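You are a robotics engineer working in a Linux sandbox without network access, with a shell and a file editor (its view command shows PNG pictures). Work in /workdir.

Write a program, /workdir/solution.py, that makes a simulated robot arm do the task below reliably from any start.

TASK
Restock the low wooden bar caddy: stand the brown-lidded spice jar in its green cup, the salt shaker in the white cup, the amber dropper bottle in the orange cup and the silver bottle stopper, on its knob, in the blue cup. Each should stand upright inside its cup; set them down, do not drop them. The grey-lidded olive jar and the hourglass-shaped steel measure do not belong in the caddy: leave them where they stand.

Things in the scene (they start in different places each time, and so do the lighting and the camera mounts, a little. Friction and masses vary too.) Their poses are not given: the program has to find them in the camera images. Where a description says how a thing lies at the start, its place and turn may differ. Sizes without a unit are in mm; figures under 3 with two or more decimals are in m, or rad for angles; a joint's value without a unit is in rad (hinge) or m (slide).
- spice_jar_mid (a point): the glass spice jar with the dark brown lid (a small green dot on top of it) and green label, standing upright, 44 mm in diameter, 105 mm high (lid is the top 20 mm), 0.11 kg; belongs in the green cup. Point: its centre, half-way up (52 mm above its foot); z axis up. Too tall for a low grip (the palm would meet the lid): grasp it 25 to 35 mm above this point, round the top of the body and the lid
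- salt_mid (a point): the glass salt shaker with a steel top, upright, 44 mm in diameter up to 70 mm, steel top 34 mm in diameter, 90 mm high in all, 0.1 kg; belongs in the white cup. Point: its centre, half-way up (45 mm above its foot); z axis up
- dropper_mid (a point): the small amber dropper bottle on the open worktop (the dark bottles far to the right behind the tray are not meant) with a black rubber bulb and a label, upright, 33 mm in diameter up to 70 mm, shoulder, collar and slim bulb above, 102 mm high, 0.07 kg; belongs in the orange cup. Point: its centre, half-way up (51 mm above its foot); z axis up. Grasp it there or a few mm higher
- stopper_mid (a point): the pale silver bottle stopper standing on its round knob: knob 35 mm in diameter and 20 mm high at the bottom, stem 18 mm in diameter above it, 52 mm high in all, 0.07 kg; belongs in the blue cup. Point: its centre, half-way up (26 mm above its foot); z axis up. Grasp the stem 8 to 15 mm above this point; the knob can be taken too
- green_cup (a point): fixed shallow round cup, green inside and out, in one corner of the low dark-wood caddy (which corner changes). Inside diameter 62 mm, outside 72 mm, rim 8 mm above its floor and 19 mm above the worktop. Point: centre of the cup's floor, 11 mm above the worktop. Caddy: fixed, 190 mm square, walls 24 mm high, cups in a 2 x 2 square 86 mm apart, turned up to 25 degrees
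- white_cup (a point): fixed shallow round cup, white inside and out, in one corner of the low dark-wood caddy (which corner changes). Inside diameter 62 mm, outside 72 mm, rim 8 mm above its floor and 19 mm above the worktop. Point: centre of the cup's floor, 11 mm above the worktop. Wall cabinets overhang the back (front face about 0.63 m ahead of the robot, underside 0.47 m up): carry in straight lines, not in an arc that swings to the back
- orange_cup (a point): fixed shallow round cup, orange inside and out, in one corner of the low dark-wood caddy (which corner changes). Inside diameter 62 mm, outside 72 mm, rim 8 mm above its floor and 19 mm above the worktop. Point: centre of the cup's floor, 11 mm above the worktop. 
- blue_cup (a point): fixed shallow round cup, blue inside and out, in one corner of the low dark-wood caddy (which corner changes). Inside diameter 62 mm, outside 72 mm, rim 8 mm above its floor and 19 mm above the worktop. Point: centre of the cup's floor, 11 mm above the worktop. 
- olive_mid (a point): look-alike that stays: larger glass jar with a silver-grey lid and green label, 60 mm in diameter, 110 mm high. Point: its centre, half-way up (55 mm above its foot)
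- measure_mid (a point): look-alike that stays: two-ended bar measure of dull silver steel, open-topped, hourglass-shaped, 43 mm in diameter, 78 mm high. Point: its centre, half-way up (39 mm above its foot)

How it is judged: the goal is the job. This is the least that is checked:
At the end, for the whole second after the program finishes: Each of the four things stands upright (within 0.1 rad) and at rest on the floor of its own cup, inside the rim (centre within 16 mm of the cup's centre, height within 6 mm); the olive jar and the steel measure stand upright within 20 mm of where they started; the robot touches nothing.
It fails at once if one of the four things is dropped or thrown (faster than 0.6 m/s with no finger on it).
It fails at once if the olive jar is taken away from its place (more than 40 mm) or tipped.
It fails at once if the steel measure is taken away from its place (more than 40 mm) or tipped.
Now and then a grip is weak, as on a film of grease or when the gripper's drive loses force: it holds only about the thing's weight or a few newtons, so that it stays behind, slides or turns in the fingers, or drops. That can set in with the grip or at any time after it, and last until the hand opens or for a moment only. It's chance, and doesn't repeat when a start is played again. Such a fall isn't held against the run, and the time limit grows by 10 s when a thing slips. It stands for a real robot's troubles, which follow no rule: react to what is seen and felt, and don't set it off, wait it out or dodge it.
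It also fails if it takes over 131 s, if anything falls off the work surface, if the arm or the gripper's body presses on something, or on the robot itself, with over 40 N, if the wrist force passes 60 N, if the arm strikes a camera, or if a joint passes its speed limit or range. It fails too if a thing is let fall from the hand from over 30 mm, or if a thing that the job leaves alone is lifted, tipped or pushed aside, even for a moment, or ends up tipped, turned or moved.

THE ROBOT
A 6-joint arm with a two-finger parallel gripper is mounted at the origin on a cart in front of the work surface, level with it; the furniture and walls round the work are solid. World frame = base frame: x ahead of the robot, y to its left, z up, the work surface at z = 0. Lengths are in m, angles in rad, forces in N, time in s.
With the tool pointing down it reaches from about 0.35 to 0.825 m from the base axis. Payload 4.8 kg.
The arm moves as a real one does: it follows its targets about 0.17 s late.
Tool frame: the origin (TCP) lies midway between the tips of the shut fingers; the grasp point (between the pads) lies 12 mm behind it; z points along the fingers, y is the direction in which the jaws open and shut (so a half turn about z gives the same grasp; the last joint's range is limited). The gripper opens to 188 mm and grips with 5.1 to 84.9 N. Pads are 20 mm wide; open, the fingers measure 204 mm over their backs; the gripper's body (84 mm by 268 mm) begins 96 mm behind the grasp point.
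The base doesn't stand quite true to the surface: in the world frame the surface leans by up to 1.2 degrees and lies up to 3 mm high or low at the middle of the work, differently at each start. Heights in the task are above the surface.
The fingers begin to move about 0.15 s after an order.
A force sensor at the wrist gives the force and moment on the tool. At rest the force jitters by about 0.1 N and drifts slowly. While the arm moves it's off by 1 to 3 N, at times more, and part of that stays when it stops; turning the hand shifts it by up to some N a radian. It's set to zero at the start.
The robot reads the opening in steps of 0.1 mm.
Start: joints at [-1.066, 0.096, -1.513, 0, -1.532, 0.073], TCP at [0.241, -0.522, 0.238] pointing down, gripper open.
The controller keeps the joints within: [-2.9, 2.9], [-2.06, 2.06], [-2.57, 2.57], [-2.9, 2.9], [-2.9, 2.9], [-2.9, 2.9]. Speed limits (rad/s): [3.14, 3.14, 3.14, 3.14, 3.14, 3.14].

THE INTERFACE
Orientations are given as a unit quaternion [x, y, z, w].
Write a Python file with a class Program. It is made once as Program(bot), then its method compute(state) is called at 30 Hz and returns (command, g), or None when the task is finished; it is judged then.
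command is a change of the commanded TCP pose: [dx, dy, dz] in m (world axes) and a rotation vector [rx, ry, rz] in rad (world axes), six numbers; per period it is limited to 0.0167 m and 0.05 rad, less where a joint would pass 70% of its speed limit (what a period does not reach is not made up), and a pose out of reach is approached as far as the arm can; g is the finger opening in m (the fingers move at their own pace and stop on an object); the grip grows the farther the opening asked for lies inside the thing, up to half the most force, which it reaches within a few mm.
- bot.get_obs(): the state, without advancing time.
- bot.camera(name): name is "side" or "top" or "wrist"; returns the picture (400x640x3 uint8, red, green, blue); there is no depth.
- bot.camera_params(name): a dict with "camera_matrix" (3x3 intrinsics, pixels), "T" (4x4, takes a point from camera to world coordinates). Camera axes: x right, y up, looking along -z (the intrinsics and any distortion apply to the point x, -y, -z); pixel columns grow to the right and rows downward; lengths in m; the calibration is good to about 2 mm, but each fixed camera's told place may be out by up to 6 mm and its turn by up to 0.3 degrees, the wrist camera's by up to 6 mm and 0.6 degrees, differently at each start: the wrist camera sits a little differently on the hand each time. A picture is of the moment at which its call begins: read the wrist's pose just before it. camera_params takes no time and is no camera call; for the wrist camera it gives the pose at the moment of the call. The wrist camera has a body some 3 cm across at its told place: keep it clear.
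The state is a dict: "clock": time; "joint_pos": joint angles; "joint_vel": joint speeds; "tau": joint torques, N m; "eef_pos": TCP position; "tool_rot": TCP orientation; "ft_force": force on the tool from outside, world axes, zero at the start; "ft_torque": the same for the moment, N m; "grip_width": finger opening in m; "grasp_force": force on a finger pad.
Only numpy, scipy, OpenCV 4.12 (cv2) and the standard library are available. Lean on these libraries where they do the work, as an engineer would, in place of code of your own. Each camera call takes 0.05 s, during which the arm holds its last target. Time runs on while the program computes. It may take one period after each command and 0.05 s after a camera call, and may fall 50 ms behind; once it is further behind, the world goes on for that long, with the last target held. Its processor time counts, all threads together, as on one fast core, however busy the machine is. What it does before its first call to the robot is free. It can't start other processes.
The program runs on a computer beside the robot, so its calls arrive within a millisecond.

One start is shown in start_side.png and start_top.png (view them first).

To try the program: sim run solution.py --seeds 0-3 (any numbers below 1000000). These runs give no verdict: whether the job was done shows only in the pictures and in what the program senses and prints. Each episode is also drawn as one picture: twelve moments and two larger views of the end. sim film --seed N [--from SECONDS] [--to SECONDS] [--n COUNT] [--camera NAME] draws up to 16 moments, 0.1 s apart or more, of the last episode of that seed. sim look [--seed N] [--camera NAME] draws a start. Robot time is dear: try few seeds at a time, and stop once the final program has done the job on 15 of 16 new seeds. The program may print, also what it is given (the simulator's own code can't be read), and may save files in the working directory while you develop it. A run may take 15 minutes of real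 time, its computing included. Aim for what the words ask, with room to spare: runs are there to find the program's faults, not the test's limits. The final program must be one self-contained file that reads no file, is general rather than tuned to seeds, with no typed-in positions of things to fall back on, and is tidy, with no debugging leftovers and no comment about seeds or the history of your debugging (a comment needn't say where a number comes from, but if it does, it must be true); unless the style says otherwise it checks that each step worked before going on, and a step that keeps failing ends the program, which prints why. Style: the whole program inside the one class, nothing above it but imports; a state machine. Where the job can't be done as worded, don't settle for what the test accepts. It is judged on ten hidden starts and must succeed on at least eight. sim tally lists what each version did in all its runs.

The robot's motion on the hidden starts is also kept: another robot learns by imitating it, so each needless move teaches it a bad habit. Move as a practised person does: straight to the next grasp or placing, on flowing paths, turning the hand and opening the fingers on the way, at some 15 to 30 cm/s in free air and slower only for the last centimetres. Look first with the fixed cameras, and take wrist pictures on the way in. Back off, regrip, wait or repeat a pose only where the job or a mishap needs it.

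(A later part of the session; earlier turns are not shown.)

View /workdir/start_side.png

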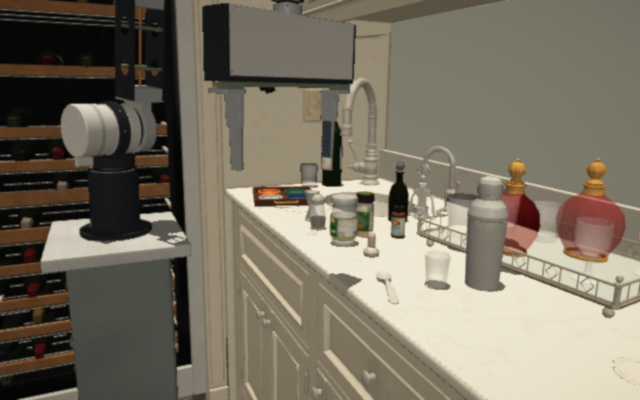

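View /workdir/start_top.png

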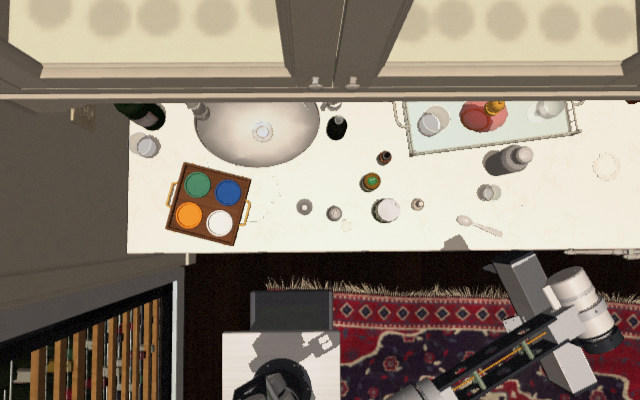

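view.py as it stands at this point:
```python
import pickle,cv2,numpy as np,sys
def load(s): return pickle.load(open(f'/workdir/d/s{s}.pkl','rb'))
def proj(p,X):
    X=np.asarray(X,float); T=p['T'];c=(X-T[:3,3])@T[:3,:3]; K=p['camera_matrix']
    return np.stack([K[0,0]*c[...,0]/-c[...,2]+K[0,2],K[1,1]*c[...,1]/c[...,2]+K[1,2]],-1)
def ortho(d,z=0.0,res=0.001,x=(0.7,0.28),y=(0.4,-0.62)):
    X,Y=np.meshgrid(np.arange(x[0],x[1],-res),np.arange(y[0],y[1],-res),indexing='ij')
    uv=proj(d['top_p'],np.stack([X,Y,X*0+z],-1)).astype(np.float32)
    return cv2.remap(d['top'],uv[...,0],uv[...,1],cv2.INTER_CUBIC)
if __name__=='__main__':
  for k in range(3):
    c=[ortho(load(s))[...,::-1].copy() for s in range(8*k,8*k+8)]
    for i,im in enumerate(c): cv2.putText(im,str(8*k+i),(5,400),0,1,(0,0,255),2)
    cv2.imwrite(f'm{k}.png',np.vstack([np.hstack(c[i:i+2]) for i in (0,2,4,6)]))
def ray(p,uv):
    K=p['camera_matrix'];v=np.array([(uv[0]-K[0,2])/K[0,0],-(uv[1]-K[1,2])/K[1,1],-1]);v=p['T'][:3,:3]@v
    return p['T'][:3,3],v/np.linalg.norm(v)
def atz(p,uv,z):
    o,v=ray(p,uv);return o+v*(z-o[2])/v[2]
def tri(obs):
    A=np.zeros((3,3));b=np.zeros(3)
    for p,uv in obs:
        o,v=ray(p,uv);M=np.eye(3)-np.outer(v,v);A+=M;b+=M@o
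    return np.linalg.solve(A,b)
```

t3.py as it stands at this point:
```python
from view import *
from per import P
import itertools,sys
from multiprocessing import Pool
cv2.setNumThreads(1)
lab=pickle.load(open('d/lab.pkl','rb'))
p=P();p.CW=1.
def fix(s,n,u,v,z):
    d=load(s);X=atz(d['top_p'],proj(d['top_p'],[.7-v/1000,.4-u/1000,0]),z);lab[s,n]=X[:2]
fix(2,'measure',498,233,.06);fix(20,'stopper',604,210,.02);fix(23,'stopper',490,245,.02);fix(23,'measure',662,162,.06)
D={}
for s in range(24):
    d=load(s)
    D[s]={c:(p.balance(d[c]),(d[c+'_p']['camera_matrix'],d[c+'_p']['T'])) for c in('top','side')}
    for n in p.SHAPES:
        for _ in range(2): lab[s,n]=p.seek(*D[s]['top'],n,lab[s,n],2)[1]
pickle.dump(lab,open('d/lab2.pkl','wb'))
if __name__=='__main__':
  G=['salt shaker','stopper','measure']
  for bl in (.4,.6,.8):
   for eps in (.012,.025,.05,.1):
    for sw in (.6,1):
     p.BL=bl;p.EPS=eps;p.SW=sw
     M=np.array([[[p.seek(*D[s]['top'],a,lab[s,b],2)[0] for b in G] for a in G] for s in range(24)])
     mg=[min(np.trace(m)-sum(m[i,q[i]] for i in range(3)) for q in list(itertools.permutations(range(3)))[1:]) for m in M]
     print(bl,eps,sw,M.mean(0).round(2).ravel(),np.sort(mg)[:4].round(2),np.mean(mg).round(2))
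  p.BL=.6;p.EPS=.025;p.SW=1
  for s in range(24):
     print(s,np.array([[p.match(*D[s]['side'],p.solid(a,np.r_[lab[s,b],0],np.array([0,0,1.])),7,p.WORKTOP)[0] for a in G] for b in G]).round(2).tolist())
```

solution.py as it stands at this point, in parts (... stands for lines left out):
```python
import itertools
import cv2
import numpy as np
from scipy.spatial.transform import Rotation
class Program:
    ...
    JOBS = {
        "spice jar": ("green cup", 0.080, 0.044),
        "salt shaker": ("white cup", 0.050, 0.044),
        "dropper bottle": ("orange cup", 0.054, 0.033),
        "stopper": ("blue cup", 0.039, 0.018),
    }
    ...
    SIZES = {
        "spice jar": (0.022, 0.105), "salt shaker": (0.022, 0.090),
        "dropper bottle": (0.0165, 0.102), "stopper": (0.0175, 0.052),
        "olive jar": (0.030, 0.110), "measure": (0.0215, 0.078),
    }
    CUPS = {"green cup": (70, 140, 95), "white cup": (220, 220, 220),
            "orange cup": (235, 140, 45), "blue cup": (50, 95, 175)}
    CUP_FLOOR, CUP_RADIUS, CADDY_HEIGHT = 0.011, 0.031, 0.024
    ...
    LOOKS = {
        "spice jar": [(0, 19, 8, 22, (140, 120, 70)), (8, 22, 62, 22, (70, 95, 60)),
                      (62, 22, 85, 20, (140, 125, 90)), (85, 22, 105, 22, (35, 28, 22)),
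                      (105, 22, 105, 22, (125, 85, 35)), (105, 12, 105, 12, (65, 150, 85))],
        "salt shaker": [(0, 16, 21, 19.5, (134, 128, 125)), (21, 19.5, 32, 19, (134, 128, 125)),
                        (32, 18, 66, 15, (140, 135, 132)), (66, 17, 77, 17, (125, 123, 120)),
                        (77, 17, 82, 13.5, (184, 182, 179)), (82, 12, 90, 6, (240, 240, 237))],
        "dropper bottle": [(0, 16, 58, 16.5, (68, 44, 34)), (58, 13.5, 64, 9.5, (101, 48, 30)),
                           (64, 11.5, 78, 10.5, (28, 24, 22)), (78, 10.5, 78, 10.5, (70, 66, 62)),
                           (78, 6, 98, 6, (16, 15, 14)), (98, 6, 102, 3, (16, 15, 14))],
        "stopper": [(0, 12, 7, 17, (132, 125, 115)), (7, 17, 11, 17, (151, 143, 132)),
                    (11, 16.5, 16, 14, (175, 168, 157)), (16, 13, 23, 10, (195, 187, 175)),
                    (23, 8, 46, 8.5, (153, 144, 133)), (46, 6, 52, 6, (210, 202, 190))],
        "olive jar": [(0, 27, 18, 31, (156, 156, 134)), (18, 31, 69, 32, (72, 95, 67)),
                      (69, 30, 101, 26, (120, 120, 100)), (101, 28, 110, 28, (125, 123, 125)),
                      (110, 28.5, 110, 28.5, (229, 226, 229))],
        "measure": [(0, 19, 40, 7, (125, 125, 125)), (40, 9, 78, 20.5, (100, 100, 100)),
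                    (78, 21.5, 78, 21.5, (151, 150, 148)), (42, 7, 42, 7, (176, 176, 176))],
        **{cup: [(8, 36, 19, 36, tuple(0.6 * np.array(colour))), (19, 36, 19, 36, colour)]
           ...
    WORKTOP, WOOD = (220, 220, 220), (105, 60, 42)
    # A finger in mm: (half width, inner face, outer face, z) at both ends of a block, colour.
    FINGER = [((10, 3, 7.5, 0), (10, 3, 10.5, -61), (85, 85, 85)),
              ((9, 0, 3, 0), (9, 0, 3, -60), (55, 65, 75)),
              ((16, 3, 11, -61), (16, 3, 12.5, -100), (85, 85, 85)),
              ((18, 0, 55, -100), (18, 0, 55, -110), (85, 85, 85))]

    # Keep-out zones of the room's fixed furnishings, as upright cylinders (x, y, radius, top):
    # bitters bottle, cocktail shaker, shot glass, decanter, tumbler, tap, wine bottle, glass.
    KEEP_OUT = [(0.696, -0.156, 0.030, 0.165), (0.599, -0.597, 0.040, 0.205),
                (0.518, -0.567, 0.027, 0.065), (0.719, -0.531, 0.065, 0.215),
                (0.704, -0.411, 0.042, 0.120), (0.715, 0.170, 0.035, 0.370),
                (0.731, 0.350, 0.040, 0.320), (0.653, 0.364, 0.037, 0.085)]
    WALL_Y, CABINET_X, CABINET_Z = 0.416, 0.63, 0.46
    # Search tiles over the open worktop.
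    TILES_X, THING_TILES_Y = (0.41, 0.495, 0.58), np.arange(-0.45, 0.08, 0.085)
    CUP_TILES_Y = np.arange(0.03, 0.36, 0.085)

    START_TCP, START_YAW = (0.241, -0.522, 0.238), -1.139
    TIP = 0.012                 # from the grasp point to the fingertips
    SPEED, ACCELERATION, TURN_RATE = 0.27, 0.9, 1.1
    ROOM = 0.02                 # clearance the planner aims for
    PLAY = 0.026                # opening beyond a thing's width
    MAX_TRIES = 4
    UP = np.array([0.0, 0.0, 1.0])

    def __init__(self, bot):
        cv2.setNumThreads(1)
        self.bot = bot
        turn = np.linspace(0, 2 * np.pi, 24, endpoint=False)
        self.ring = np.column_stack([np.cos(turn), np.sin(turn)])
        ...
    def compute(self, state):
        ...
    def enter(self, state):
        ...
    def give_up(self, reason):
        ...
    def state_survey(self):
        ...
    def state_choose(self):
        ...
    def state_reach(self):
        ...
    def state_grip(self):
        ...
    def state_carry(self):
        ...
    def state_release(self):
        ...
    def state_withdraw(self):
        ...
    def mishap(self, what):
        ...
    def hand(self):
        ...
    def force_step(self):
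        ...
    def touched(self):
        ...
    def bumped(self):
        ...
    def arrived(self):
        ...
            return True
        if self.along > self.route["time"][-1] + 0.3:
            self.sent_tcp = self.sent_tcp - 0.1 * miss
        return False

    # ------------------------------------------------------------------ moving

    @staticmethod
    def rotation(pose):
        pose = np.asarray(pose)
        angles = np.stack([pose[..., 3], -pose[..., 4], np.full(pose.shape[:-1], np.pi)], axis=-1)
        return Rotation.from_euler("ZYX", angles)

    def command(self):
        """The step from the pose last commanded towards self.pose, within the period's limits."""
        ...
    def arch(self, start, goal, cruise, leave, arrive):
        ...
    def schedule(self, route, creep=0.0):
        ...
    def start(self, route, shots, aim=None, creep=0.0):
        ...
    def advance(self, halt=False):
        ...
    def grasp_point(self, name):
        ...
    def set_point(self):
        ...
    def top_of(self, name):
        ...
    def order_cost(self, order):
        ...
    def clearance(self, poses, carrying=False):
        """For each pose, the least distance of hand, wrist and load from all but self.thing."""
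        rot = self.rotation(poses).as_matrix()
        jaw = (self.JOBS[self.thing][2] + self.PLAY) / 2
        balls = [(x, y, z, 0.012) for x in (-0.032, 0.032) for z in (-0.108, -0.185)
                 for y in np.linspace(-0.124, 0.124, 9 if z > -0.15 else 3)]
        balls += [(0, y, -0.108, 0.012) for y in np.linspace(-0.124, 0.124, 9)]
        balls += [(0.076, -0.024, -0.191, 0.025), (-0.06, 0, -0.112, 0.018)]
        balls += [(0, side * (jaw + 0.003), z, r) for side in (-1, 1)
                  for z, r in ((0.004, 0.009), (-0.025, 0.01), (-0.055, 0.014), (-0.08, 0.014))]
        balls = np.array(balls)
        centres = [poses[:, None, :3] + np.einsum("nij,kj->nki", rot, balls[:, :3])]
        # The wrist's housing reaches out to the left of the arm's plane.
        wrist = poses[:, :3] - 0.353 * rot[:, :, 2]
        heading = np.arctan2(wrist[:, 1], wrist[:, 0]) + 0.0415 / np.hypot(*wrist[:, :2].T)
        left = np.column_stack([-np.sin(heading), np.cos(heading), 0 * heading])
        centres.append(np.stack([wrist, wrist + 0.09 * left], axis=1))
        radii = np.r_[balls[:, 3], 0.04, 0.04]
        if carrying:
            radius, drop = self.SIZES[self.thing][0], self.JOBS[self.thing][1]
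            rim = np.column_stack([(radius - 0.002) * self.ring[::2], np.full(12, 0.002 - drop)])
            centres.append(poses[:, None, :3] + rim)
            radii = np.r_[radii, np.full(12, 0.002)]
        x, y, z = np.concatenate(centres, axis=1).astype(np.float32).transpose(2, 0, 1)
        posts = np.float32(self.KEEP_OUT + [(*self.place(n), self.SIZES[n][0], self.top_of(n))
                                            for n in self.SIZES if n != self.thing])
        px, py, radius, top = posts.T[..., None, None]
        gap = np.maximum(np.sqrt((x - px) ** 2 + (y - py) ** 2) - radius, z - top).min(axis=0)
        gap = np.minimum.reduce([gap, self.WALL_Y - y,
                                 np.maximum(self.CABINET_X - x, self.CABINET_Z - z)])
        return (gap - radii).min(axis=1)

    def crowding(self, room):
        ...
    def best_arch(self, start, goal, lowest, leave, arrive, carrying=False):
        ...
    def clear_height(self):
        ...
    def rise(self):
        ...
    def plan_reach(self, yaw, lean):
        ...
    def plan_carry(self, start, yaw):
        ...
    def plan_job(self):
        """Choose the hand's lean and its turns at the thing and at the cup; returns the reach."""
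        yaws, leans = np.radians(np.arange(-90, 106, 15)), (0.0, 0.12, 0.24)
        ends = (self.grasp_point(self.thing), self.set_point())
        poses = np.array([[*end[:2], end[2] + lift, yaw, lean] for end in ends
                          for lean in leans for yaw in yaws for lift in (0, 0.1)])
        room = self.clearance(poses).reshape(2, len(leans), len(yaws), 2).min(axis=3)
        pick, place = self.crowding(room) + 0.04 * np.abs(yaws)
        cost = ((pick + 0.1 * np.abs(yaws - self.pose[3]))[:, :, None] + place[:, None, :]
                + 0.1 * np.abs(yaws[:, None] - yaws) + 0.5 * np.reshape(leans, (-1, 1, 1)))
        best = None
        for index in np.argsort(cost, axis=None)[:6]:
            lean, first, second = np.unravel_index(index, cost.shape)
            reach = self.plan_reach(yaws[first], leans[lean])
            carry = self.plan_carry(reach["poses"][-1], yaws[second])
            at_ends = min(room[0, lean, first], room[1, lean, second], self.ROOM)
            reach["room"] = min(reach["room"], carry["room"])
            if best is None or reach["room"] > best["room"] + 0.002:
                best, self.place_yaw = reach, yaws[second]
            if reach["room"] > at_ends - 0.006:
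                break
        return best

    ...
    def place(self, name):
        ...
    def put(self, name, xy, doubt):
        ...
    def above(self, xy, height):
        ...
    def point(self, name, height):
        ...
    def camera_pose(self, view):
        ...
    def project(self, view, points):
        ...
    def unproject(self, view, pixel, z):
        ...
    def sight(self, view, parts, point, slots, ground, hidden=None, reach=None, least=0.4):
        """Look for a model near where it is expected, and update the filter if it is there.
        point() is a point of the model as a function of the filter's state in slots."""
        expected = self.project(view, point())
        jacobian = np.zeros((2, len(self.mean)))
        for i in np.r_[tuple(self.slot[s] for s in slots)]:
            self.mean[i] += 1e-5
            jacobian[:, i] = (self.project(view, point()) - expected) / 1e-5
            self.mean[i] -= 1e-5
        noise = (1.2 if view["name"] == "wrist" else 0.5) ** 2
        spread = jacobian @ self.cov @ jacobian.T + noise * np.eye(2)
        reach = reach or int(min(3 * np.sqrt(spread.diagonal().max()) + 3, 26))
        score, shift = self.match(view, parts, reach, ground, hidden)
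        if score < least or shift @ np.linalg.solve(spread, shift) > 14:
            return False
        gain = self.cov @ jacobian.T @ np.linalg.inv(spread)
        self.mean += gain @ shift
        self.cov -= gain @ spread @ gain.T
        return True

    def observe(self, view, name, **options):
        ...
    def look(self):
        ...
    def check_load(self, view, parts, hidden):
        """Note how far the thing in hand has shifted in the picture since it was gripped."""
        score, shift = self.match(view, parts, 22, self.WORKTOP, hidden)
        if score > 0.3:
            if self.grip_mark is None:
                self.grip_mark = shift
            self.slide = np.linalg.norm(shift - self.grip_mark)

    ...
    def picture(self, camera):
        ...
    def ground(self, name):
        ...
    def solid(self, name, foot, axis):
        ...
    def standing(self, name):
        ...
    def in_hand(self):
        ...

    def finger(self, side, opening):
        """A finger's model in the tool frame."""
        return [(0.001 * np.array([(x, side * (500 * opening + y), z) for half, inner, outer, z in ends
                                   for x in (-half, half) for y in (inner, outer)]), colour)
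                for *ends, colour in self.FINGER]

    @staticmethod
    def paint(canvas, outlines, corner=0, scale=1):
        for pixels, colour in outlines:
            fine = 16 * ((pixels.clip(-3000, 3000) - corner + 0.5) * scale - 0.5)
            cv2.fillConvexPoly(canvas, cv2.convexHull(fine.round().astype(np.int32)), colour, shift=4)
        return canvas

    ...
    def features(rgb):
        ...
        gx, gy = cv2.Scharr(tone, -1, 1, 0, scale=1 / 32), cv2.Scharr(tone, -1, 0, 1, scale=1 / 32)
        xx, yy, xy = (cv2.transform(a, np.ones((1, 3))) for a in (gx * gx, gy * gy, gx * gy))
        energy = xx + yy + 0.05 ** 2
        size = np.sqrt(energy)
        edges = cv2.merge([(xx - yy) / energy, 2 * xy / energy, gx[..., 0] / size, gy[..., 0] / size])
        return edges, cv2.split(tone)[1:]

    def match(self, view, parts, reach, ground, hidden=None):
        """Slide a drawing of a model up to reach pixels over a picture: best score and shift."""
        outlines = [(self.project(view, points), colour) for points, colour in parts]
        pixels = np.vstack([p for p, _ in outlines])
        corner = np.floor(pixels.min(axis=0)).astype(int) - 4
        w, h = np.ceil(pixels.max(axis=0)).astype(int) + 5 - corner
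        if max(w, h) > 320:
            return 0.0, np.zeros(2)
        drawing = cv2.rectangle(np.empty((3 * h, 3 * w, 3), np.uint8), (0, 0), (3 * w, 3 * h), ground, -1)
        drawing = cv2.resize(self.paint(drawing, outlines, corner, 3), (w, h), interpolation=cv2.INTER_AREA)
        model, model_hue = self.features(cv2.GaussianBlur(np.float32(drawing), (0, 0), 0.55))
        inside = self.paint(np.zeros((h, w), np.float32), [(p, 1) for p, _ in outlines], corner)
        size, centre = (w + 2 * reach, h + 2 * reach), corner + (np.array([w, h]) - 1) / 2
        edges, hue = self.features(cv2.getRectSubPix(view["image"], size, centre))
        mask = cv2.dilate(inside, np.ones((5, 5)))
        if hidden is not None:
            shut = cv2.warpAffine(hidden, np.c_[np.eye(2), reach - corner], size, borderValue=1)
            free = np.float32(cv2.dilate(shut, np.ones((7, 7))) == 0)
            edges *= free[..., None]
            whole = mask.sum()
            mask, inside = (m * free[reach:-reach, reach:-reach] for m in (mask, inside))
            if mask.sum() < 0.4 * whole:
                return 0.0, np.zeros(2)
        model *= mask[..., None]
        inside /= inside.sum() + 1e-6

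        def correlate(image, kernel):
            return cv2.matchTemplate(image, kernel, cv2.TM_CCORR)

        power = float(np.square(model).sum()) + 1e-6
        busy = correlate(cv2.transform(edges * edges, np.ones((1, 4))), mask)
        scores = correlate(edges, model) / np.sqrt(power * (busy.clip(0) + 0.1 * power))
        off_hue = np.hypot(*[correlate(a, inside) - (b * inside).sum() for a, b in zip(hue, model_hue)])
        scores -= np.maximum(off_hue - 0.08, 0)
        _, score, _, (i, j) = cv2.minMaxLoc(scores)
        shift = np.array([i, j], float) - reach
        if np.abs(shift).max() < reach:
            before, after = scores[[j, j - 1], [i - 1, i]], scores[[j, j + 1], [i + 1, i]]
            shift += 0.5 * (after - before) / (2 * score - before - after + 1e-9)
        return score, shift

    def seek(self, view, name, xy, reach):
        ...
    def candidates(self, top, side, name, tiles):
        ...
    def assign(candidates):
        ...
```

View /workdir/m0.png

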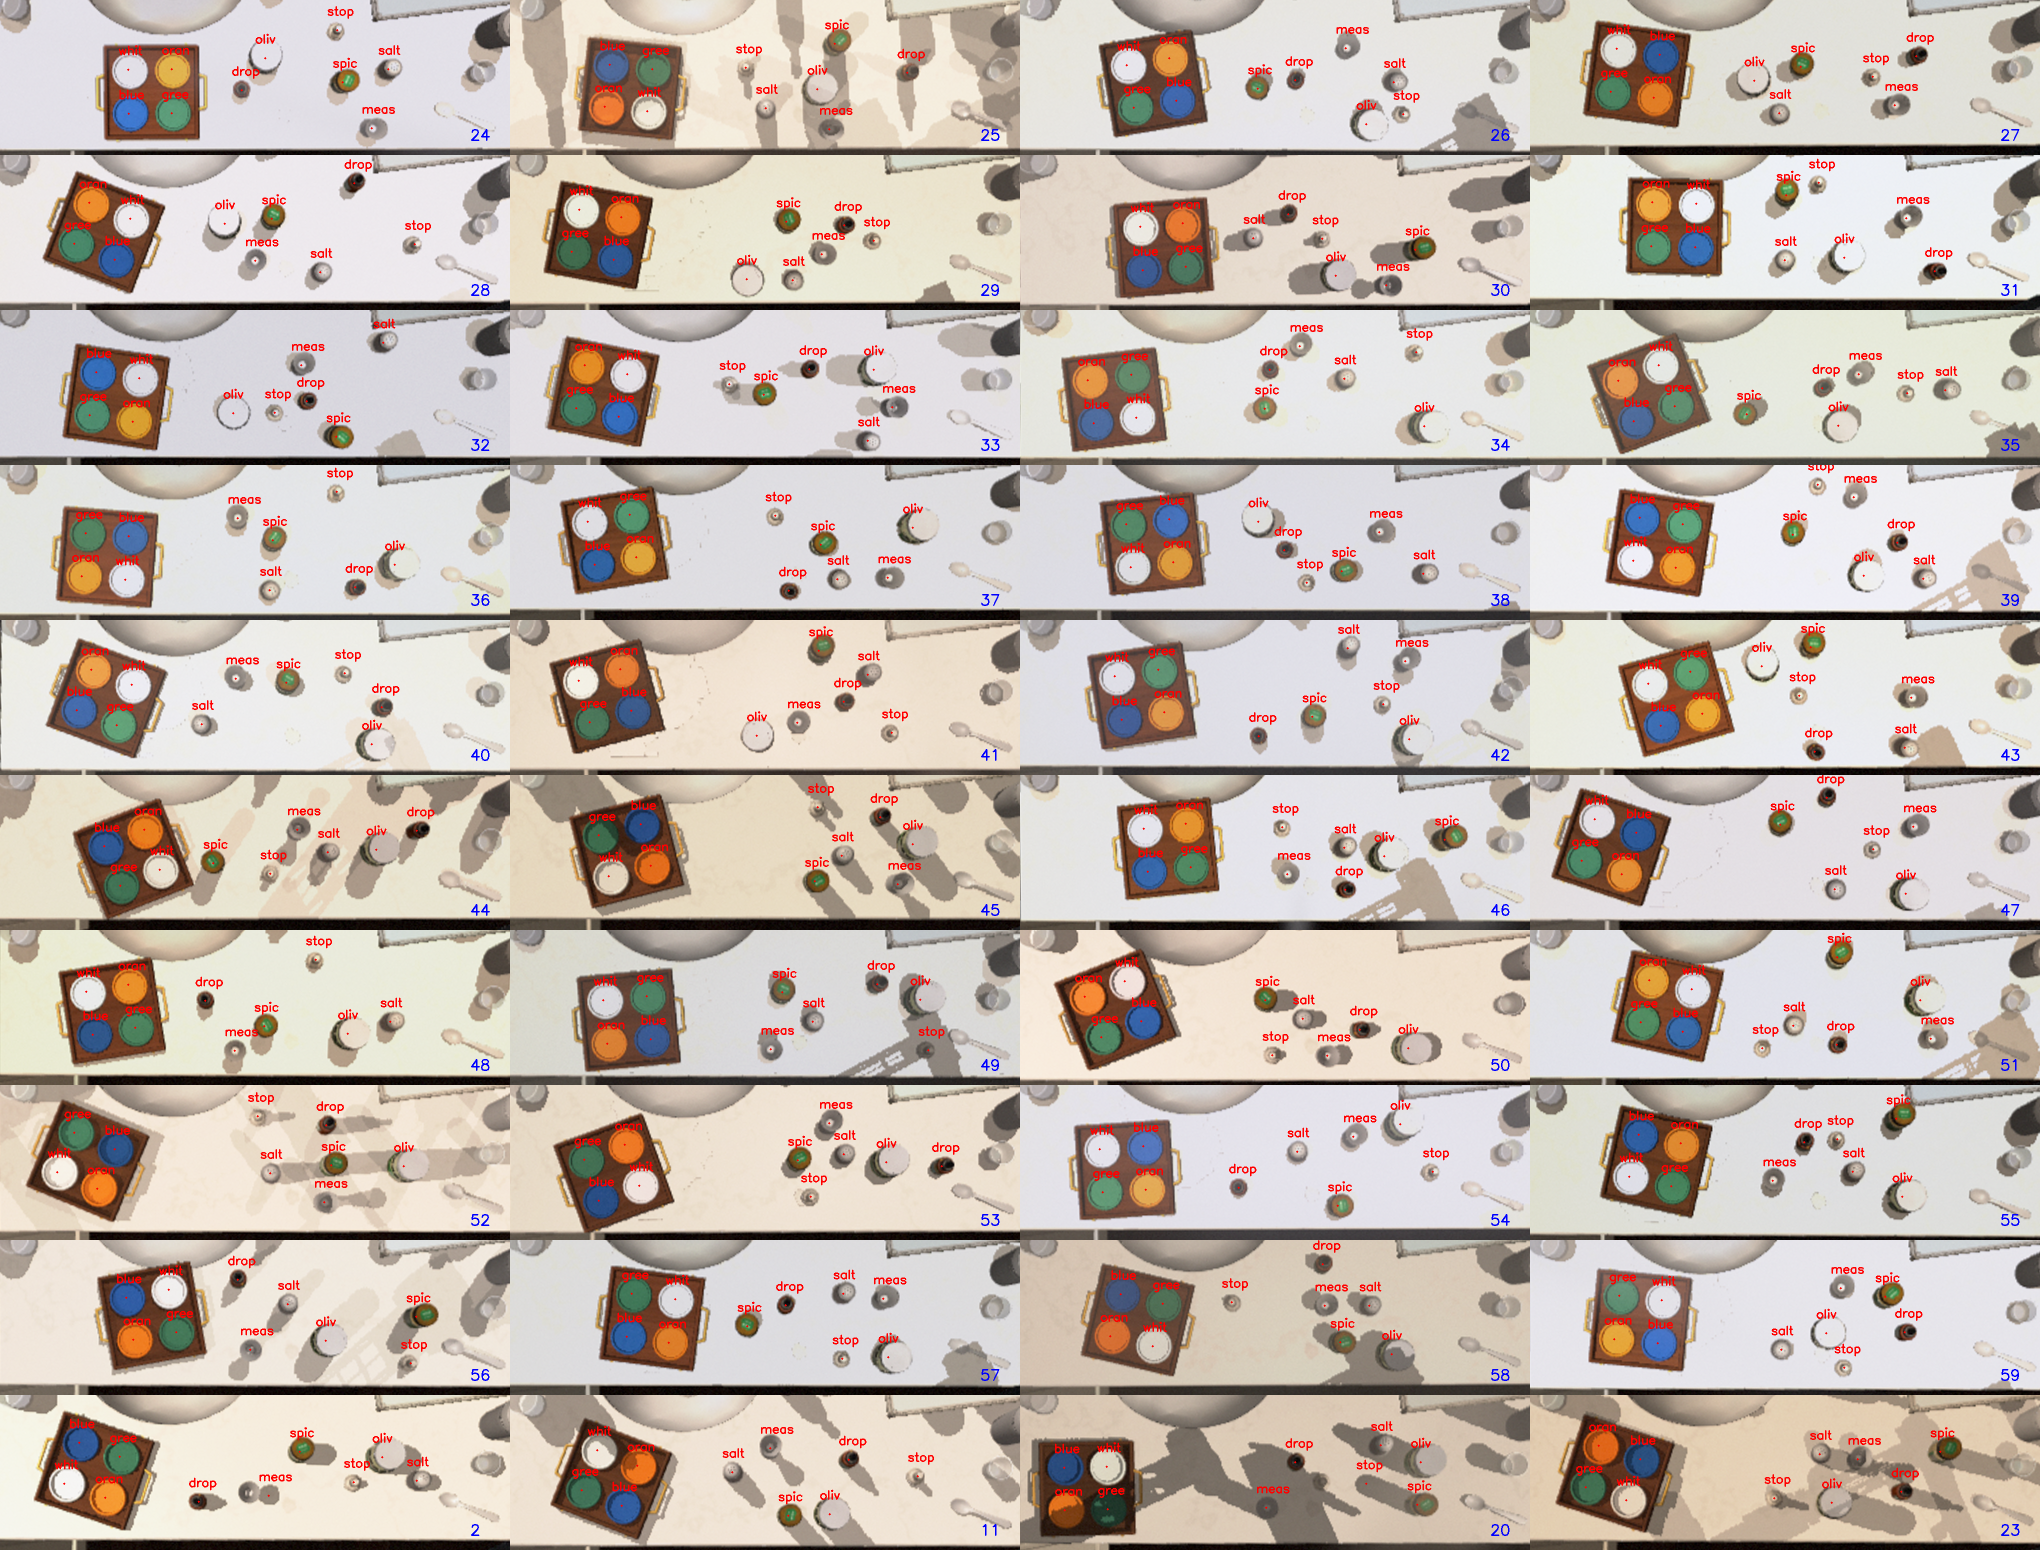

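```bash
cd /workdir; cat > ed.py <<'E'
def sub(*pairs,f='/workdir/solution.py'):
    s=open(f).read()
    for a,b in zip(pairs[::2],pairs[1::2]):
        assert s.count(a)==1,(s.count(a),a)
        s=s.replace(a,b)
    open(f,'w').write(s)
def between(a,b,new,f='/workdir/solution.py'):
    s=open(f).read();i=s.index(a);j=s.index(b,i) if b else len(s)
    open(f,'w').write(s[:i]+new+s[j:])
E
python3 - <<'E'
from ed import *
sub('''decanter, tumbler, tap, wine bottle, glass.''','''decanter, tumbler, tap, wine bottle, glass,
    # and the near rail of the tray.''',
'''(0.653, 0.364, 0.037, 0.085)]''','''(0.653, 0.364, 0.037, 0.085),
                (0.645, -0.378, 0.030, 0.050), (0.660, -0.440, 0.030, 0.050)]''',
'''from all but self.thing."""''','''from the surroundings.
        The thing to be moved and one that stands between the fingers do not count."""''',
'''jaw = (self.JOBS[self.thing][2] + self.PLAY) / 2''','''jaw = (self.JOBS[self.thing][2] + self.PLAY) / 2
        others = [n for n in self.SIZES if n != self.thing
                  and np.linalg.norm(self.place(n) - poses[0, :2]) > 0.015]''',
'''for n in self.SIZES if n != self.thing])''','''for n in others])''',
"+ 0.04 * np.abs(yaws)","+ 0.12 * np.abs(yaws)","pick + 0.1 *","pick + 0.06 *","+ 0.1 * np.abs(yaws[:, None]","+ 0.06 * np.abs(yaws[:, None]",
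'''    def match(self, view, parts, reach, ground, hidden=None):
        """Slide a drawing of a model up to reach pixels over a picture: best score and shift."""''',
'''    def match(self, view, parts, reach, ground, hidden=None, count=1):
        """Slide a drawing of a model up to reach pixels over a picture. Returns the count best
        fits as (score, shift). Inner edges weigh more than the outline, which a shadow has too."""''',
'''> 320:
            return 0.0, np.zeros(2)''','''> 320:
            return [(0.0, np.zeros(2))]''',
'''whole:
                return 0.0, np.zeros(2)''','''whole:
                return [(0.0, np.zeros(2))]''',
'''mask = cv2.dilate(inside, np.ones((5, 5)))''','''mask = cv2.dilate(inside, np.ones((5, 5))) + self.INNER * cv2.erode(inside, np.ones((5, 5)))''',
'''    MAX_TRIES = 4''','''    MAX_TRIES = 4
    INNER = 1.0''',
'''        model *= mask[..., None]
''','''        weighted = model * mask[..., None]
''',
"float(np.square(model).sum())","float((model * weighted).sum())","correlate(edges, model)","correlate(edges, weighted)",
"self.match(view, parts, reach, ground, hidden)\n","self.match(view, parts, reach, ground, hidden)[0]\n",
"self.WORKTOP, hidden)\n","self.WORKTOP, hidden)[0]\n")
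between('        _, score, _, (i, j) = cv2.minMaxLoc','    @staticmethod\n    def assign','''        fits = []
        for j, i in np.argwhere(scores == cv2.dilate(scores, np.ones((7, 7))))[:200]:
            fits.append((scores[j, i], i, j))
        return [(score, self.peak(scores, i, j) - reach) for score, i, j in sorted(fits)[:-count - 1:-1]]

    @staticmethod
    def peak(scores, i, j):
        """A maximum's place to a fraction of a pixel."""
        if min(i, j) == 0 or max(i, j) == len(scores) - 1:
            return np.array([i, j], float)
        before, after = scores[[j, j - 1], [i - 1, i]], scores[[j, j + 1], [i + 1, i]]
        return (i, j) + 0.5 * (after - before) / (2 * scores[j, i] - before - after + 1e-9)

    def seek(self, view, name, xy, reach, count=1):
        """The best upright fits of a thing near xy, as (score, place)."""
        model = self.solid(name, self.above(xy, 0), self.UP)
        mark = self.above(xy, 0.0007 * max(cone[2] for cone in self.LOOKS[name]))
        pixel = self.project(view, mark)
        return [(score, xy + (self.unproject(view, pixel + shift, mark[2]) - mark)[:2])
                for score, shift in self.match(view, model, reach, self.ground(name), count=count)]

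    def candidates(self, top, side, name, tiles):
        """The likeliest places of a thing, as (score, xy). The side view can only speak for a
        place, since things often hide each other there."""
        found = []
        rough = [fit for xy in tiles for fit in self.seek(top, name, np.array(xy), 17, count=3)]
        for _, xy in sorted(rough, key=lambda c: -c[0])[:10]:
            score, xy = self.seek(top, name, xy, 3)[0]
            if score > 0.2 and all(np.linalg.norm(xy - other) > 0.015 for _, other in found):
                if name in self.SIZES:
                    score += 0.7 * max(self.seek(side, name, xy, 7)[0][0] - 0.3, 0)
                found.append((score, xy))
        return sorted(found, key=lambda c: -c[0])[:4]

''')
E
cat > t6.py <<'E'
from view import *
import solution,time,sys,itertools,os
from multiprocessing import Pool
class Bot:
    def __init__(s,d): s.d=d
    def camera(s,n): return s.d[n]
    def camera_params(s,n): return s.d[n+'_p']
    def get_obs(s): return s.d['st']
lab=pickle.load(open('d/lab2.pkl','rb'))
def one(a):
    s,kw=a
    d=load(s);p=solution.Program(Bot(d));p.__dict__.update(kw);mg=[]
    old=p.assign
    def asg(C):
        best=old(C);truth={n:lab.get((s,n),best[n]) for n in C};good=bad=-9
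        for ch in itertools.product(*C.values()):
            if all(np.linalg.norm(a[1]-b[1])>.055 for a,b in itertools.combinations(ch,2)):
                t=sum(c[0] for c in ch)
                if all(np.linalg.norm(c[1]-truth[n])<.012 for n,c in zip(C,ch)): good=max(good,t)
                else: bad=max(bad,t)
        mg.append(good-bad);return best
    p.assign=asg
    p.compute(d['st']);return mg
if __name__=='__main__':
 with Pool(4) as P:
  for kw in eval(sys.argv[1]):
    M=np.array(P.map(one,[(s,kw) for s in range(60)]));o=np.argsort(M[:,1])[:7]
    print(kw,'cups',M[:,0].min().round(2),[(int(s),round(float(M[s,1]),2)) for s in o],np.median(M[:,1]).round(2))
E
python3 t6.py "[dict(INNER=i) for i in (0,1,2,4)]"; python3 t5.py | cut -c1-200 | head -70
```

```text
{'INNER': 0} cups 0.17 [(2, 0.01), (45, 0.06), (56, 0.09), (20, 0.09), (23, 0.15), (50, 0.17), (33, 0.22)] 0.47
{'INNER': 1} cups 0.11 [(2, -0.01), (56, 0.02), (20, 0.07), (45, 0.13), (23, 0.15), (14, 0.16), (50, 0.18)] 0.44
{'INNER': 2} cups 0.06 [(20, -0.03), (2, -0.01), (56, 0.02), (33, 0.08), (14, 0.12), (23, 0.13), (45, 0.14)] 0.39
{'INNER': 4} cups 0.02 [(20, -0.15), (2, 0.01), (56, 0.04), (33, 0.04), (30, 0.05), (45, 0.07), (14, 0.07)] 0.36
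0 [np.float32(0.27), np.float32(0.45)] | stop y-15,0 l0.12 room25 z132 9ms| drop y0,0 l0.00 room21 z112 5ms| spic y0,0 l0.00 room21 z112 5ms| salt y-15,15 l0.00 room22 z152 6ms
1 [np.float32(0.31), np.float32(0.42)] | spic y0,60 l0.12 room18 z131 8ms| stop y0,0 l0.00 room30 z51 3ms| drop y0,0 l0.00 room21 z51 3ms| salt y0,45 l0.00 room16 z91 4ms
2 [np.float32(0.19), np.float32(0.01)] | salt y15,45 l0.00 room18 z151 10ms| drop y0,0 l0.00 room20 z51 3ms| spic y0,0 l0.00 room15 z51 3ms| stop y0,0 l0.12 room20 z151 7ms
3 [np.float32(0.28), np.float32(0.46)] | spic y0,0 l0.00 room21 z131 9ms| stop y0,0 l0.12 room20 z151 7ms| drop y0,0 l0.00 room17 z51 3ms| salt y0,0 l0.00 room17 z151 6ms
4 [np.float32(0.26), np.float32(0.48)] | stop y0,0 l0.00 room22 z132 9ms| spic y0,0 l0.00 room21 z132 6ms| drop y0,0 l0.12 room18 z132 6ms| salt y0,0 l0.00 room21 z152 7ms
5 [np.float32(0.31), np.float32(0.51)] | spic y-30,0 l0.12 room24 z131 9ms| stop y0,60 l0.12 room15 z151 7ms| drop y30,45 l0.12 room20 z51 3ms| salt y0,0 l0.00 room20 z51 3ms
6 [np.float32(0.33), np.float32(0.38)] | drop y0,0 l0.00 room26 z111 8ms| salt y0,0 l0.00 room17 z51 3ms| stop y0,0 l0.00 room20 z131 5ms| spic y0,0 l0.00 room13 z131 6ms
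7 [np.float32(0.28), np.float32(0.51)] | spic y0,0 l0.00 room22 z132 8ms| salt y0,0 l0.12 room17 z52 7ms| stop y0,0 l0.12 room24 z52 3ms| drop y0,0 l0.24 room17 z132 6ms
8 [np.float32(0.29), np.float32(0.55)] | stop y0,60 l0.12 room22 z132 10ms| spic y45,45 l0.00 room24 z52 3ms| drop y0,0 l0.00 room18 z112 5ms| salt y0,0 l0.00 room13 z132 28ms
9 [np.float32(0.28), np.float32(0.37)] | drop y0,0 l0.00 room21 z132 8ms| stop y0,0 l0.00 room21 z152 6ms| spic y0,0 l0.12 room19 z52 3ms| salt y0,-30 l0.12 room19 z52 3ms
10 [np.float32(0.27), np.float32(0.21)] | drop y0,15 l0.00 room21 z131 10ms| spic y0,0 l0.00 room21 z51 3ms| stop y0,0 l0.00 room18 z51 3ms| salt y0,0 l0.00 room21 z91 4ms
11 [np.float32(0.2), np.float32(0.36)] | stop y0,0 l0.00 room21 z131 9ms| salt y0,0 l0.00 room25 z51 3ms| drop y0,0 l0.00 room20 z111 5ms| spic y-45,0 l0.00 room16 z91 4ms
12 [np.float32(0.3), np.float32(0.51)] | spic y-15,-45 l0.00 room19 z111 8ms| drop y0,0 l0.00 room18 z51 3ms| salt y0,0 l0.12 room13 z51 10ms| stop y0,0 l0.00 room25 z51 3ms
13 [np.float32(0.29), np.float32(0.66)] | drop y-15,0 l0.00 room17 z112 8ms| stop y0,0 l0.00 room24 z52 3ms| salt y0,0 l0.00 room20 z132 6ms| spic y-30,0 l0.00 room11 z152 22ms
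14 [np.float32(0.28), np.float32(0.16)] | drop y0,0 l0.00 room22 z131 9ms| salt y0,0 l0.00 room37 z51 3ms| spic y0,0 l0.00 room20 z51 3ms| stop y0,0 l0.12 room20 z51 3ms
15 [np.float32(0.31), np.float32(0.48)] | salt y-45,-45 l0.00 room17 z131 9ms| drop y0,60 l0.12 room17 z51 3ms| spic y0,0 l0.00 room16 z131 6ms| stop y0,0 l0.00 room31 z51 3ms
16 [np.float32(0.35), np.float32(0.47)] | salt y-15,0 l0.12 room19 z131 9ms| spic y0,0 l0.00 room16 z131 6ms| drop y0,0 l0.00 room16 z51 3ms| stop y0,0 l0.00 room26 z51 3ms
17 [np.float32(0.26), np.float32(0.44)] | stop y0,0 l0.00 room17 z112 7ms| drop y-15,0 l0.12 room12 z132 6ms| spic y0,0 l0.00 room22 z112 5ms| salt y15,15 l0.00 room17 z152 7ms
18 [np.float32(0.27), np.float32(0.32)] | salt y-15,0 l0.00 room22 z132 8ms| spic y0,0 l0.00 room26 z52 3ms| stop y0,0 l0.24 room18 z52 3ms| drop y45,0 l0.00 room17 z152 6ms
19 [np.float32(0.27), np.float32(0.42)] | salt y0,60 l0.12 room22 z132 9ms| spic y0,0 l0.12 room22 z52 3ms| drop y-30,0 l0.12 room18 z112 5ms| stop y0,0 l0.00 room24 z52 3ms
20 [np.float32(0.11), np.float32(0.07)] | spic y0,0 l0.00 room33 z112 8ms| drop y15,75 l0.12 room20 z152 7ms| stop y60,75 l0.12 room19 z72 4ms| salt y30,0 l0.12 room16 z52 3ms
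21 [np.float32(0.25), np.float32(0.48)] | salt y0,0 l0.24 room20 z131 8ms| stop y0,0 l0.00 room15 z51 3ms| drop y0,0 l0.00 room15 z131 6ms| spic y0,45 l0.24 room18 z131 6ms
22 [np.float32(0.36), np.float32(0.48)] | salt y15,0 l0.00 room18 z132 8ms| stop y0,0 l0.00 room28 z52 3ms| spic y30,30 l0.00 room19 z52 3ms| drop y0,0 l0.00 room24 z92 4ms
23 [np.float32(0.14), np.float32(0.15)] | spic y-15,60 l0.12 room21 z112 8ms| stop y0,0 l0.00 room24 z52 3ms| salt y30,15 l0.00 room16 z52 3ms| drop y0,0 l0.00 room17 z132 6ms
24 [np.float32(0.35), np.float32(0.4)] | salt y0,0 l0.00 room20 z131 10ms| drop y0,0 l0.00 room18 z51 3ms| spic y0,0 l0.00 room12 z51 10ms| stop y0,0 l0.24 room12 z131 6ms
25 [np.float32(0.11), np.float32(0.23)] | drop y0,0 l0.00 room22 z132 9ms| stop y0,0 l0.00 room25 z52 3ms| spic y0,0 l0.12 room21 z52 3ms| salt y0,0 l0.00 room17 z52 3ms
26 [np.float32(0.35), np.float32(0.51)] | salt y0,0 l0.00 room26 z131 10ms| spic y-15,0 l0.00 room18 z51 3ms| stop y-30,0 l0.00 room17 z151 8ms| drop y0,0 l0.00 room18 z51 3ms
27 [np.float32(0.34), np.float32(0.44)] | drop y0,0 l0.12 room21 z131 8ms| salt y0,0 l0.00 room22 z151 7ms| stop y0,0 l0.00 room19 z131 6ms| spic y0,0 l0.00 room13 z131 6ms
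28 [np.float32(0.23), np.float32(0.48)] | stop y0,0 l0.00 room21 z131 9ms| salt y0,0 l0.00 room21 z131 6ms| drop y-15,-15 l0.24 room19 z131 6ms| spic y-15,0 l0.00 room13 z131 6ms
29 [np.float32(0.37), np.float32(0.44)] | stop y0,0 l0.12 room19 z152 10ms| salt y-30,0 l0.00 room15 z132 7ms| drop y0,0 l0.00 room17 z132 6ms| spic y0,-60 l0.00 room12 z92 9ms
30 [np.float32(0.25), np.float32(0.22)] | spic y0,0 l0.00 room21 z132 8ms| salt y0,0 l0.00 room26 z51 3ms| drop y0,0 l0.00 room17 z52 3ms| stop y0,0 l0.00 room22 z152 7ms
31 [np.float32(0.32), np.float32(0.43)] | drop y0,15 l0.00 room21 z131 9ms| spic y-15,0 l0.12 room18 z51 3ms| salt y0,0 l0.00 room19 z51 3ms| stop y0,0 l0.24 room25 z51 3ms
32 [np.float32(0.31), np.float32(0.33)] | salt y0,0 l0.24 room0 z92 21ms| stop y-30,0 l0.00 room19 z152 8ms| drop y0,0 l0.00 room17 z132 6ms| spic y0,0 l0.00 room18 z152 7ms
33 [np.float32(0.24), np.float32(0.19)] | salt y0,0 l0.00 room26 z131 9ms| drop y0,0 l0.00 room19 z131 6ms| stop y15,0 l0.00 room16 z51 3ms| spic y0,45 l0.00 room16 z91 5ms
34 [np.float32(0.23), np.float32(0.55)] | stop y0,0 l0.24 room17 z132 9ms| drop y0,0 l0.00 room15 z52 3ms| spic y0,0 l0.00 room15 z52 3ms| salt y0,0 l0.00 room19 z52 3ms
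35 [np.float32(0.26), np.float32(0.47)] | salt y-30,0 l0.00 room22 z132 8ms| stop y0,0 l0.00 room22 z132 6ms| spic y0,0 l0.00 room26 z52 2ms| drop y0,0 l0.00 room15 z132 5ms
36 [np.float32(0.3), np.float32(0.48)] | drop y0,0 l0.00 room21 z112 7ms| salt y0,0 l0.00 room19 z52 3ms| stop y0,0 l0.24 room19 z112 5ms| spic y0,0 l0.00 room22 z112 5ms
37 [np.float32(0.29), np.float32(0.46)] | salt y0,0 l0.00 room20 z131 9ms| stop y0,0 l0.00 room17 z51 7ms| drop y0,0 l0.00 room25 z52 3ms| spic y0,0 l0.00 room16 z51 3ms
38 [np.float32(0.28), np.float32(0.51)] | salt y0,0 l0.00 room26 z131 9ms| drop y15,0 l0.00 room16 z51 3ms| stop y-15,0 l0.00 room18 z51 3ms| spic y0,0 l0.00 room19 z131 6ms
39 [np.float32(0.34), np.float32(0.52)] | salt y0,0 l0.00 room19 z131 8ms| stop y30,0 l0.24 room15 z51 3ms| spic y0,0 l0.00 room23 z51 2ms| drop y0,0 l0.00 room18 z131 5ms
40 [np.float32(0.26), np.float32(0.41)] | drop y0,0 l0.00 room26 z131 8ms| spic y0,0 l0.00 room21 z111 5ms| salt y0,0 l0.00 room22 z51 2ms| stop y0,0 l0.12 room22 z151 7ms
41 [np.float32(0.3), np.float32(0.56)] | drop y0,0 l0.00 room16 z52 8ms| spic y0,0 l0.24 room17 z52 4ms| stop y0,0 l0.00 room22 z132 6ms| salt y0,0 l0.12 room14 z132 6ms
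42 [np.float32(0.28), np.float32(0.47)] | stop y0,0 l0.00 room22 z132 8ms| drop y0,0 l0.00 room26 z52 3ms| salt y0,0 l0.24 room21 z52 3ms| spic y0,0 l0.00 room18 z52 3ms
43 [np.float32(0.29), np.float32(0.4)] | salt y0,0 l0.00 room30 z132 9ms| spic y0,0 l0.24 room17 z132 6ms| stop y0,0 l0.00 room24 z52 3ms| drop y0,0 l0.00 room28 z52 3ms
44 [np.float32(0.19), np.float32(0.22)] | drop y-30,0 l0.12 room23 z152 10ms| spic y0,0 l0.00 room50 z52 3ms| salt y0,0 l0.00 room15 z112 5ms| stop y0,0 l0.00 room17 z132 6ms
45 [np.float32(0.15), np.float32(0.13)] | spic y0,0 l0.00 room22 z52 5ms| stop y0,0 l0.24 room16 z52 3ms| salt y0,0 l0.00 room10 z52 10ms| drop y30,15 l0.24 room14 z52 3ms
46 [np.float32(0.37), np.float32(0.38)] | drop y0,0 l0.00 room27 z112 7ms| stop y0,0 l0.00 room21 z52 3ms| spic y-15,0 l0.12 room21 z132 6ms| salt y45,30 l0.00 room21 z152 7ms
47 [np.float32(0.28), np.float32(0.57)] | salt y0,30 l0.12 room17 z51 6ms| spic y0,60 l0.12 room17 z51 4ms| stop y0,0 l0.00 room23 z51 3ms| drop y0,0 l0.24 room21 z51 3ms
48 [np.float32(0.27), np.float32(0.61)] | salt y-30,0 l0.00 room24 z152 9ms| drop y0,0 l0.00 room18 z52 3ms| stop y0,0 l0.24 room25 z52 3ms| spic y0,0 l0.00 room21 z112 4ms
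49 [np.float32(0.23), np.float32(0.35)] | stop y0,0 l0.00 room22 z111 7ms| salt y0,0 l0.00 room20 z131 6ms| spic y0,0 l0.00 room17 z51 3ms| drop y30,0 l0.12 room21 z91 4ms
50 [np.float32(0.15), np.float32(0.18)] | drop y-15,-45 l0.00 room23 z132 8ms| spic y0,0 l0.00 room20 z52 3ms| stop y0,0 l0.00 room24 z52 3ms| salt y0,0 l0.00 room17 z52 2ms
51 [np.float32(0.26), np.float32(0.4)] | drop y0,0 l0.00 room17 z112 8ms| spic y0,0 l0.24 room18 z52 3ms| stop y0,0 l0.00 room23 z52 2ms| salt y0,0 l0.00 room13 z52 5ms
52 [np.float32(0.24), np.float32(0.31)] | salt y0,45 l0.12 room18 z51 6ms| spic y0,0 l0.00 room18 z51 3ms| stop y0,0 l0.12 room15 z51 6ms| drop y0,0 l0.12 room20 z51 3ms
53 [np.float32(0.34), np.float32(0.47)] | drop y0,0 l0.00 room17 z131 9ms| spic y0,0 l0.00 room18 z151 7ms| stop y0,0 l0.00 room24 z51 3ms| salt y30,0 l0.00 room18 z51 3ms
54 [np.float32(0.31), np.float32(0.55)] | stop y0,0 l0.00 room21 z111 8ms| salt y0,0 l0.00 room21 z91 5ms| drop y0,0 l0.00 room27 z51 3ms| spic y0,0 l0.00 room17 z151 7ms
55 [np.float32(0.29), np.float32(0.46)] | spic y-15,0 l0.24 room17 z132 9ms| stop y30,0 l0.12 room16 z131 7ms| drop y0,0 l0.00 room25 z51 3ms| salt y0,15 l0.00 room19 z152 7ms
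56 [np.float32(0.23), np.float32(0.02)] | stop y0,0 l0.00 room21 z131 8ms| drop y0,0 l0.12 room34 z51 3ms| spic y0,0 l0.00 room19 z131 6ms| salt y0,0 l0.00 room19 z51 2ms
57 [np.float32(0.34), np.float32(0.3)] | stop y0,0 l0.00 room22 z131 8ms| spic y0,0 l0.00 room26 z51 3ms| drop y0,0 l0.00 room25 z51 2ms| salt y45,15 l0.12 room20 z51 2ms
58 [np.float32(0.26), np.float32(0.19)] | salt y-15,0 l0.00 room16 z111 8ms| stop y0,0 l0.00 room30 z51 3ms| spic y0,0 l0.00 room21 z51 3ms| drop y0,-15 l0.24 room20 z151 7ms
59 [np.float32(0.29), np.float32(0.47)] | drop y0,0 l0.00 room22 z132 9ms| stop y0,0 l0.00 room16 z112 7ms| salt y0,0 l0.00 room17 z52 3ms| spic y0,15 l0.12 room18 z132 6ms
```

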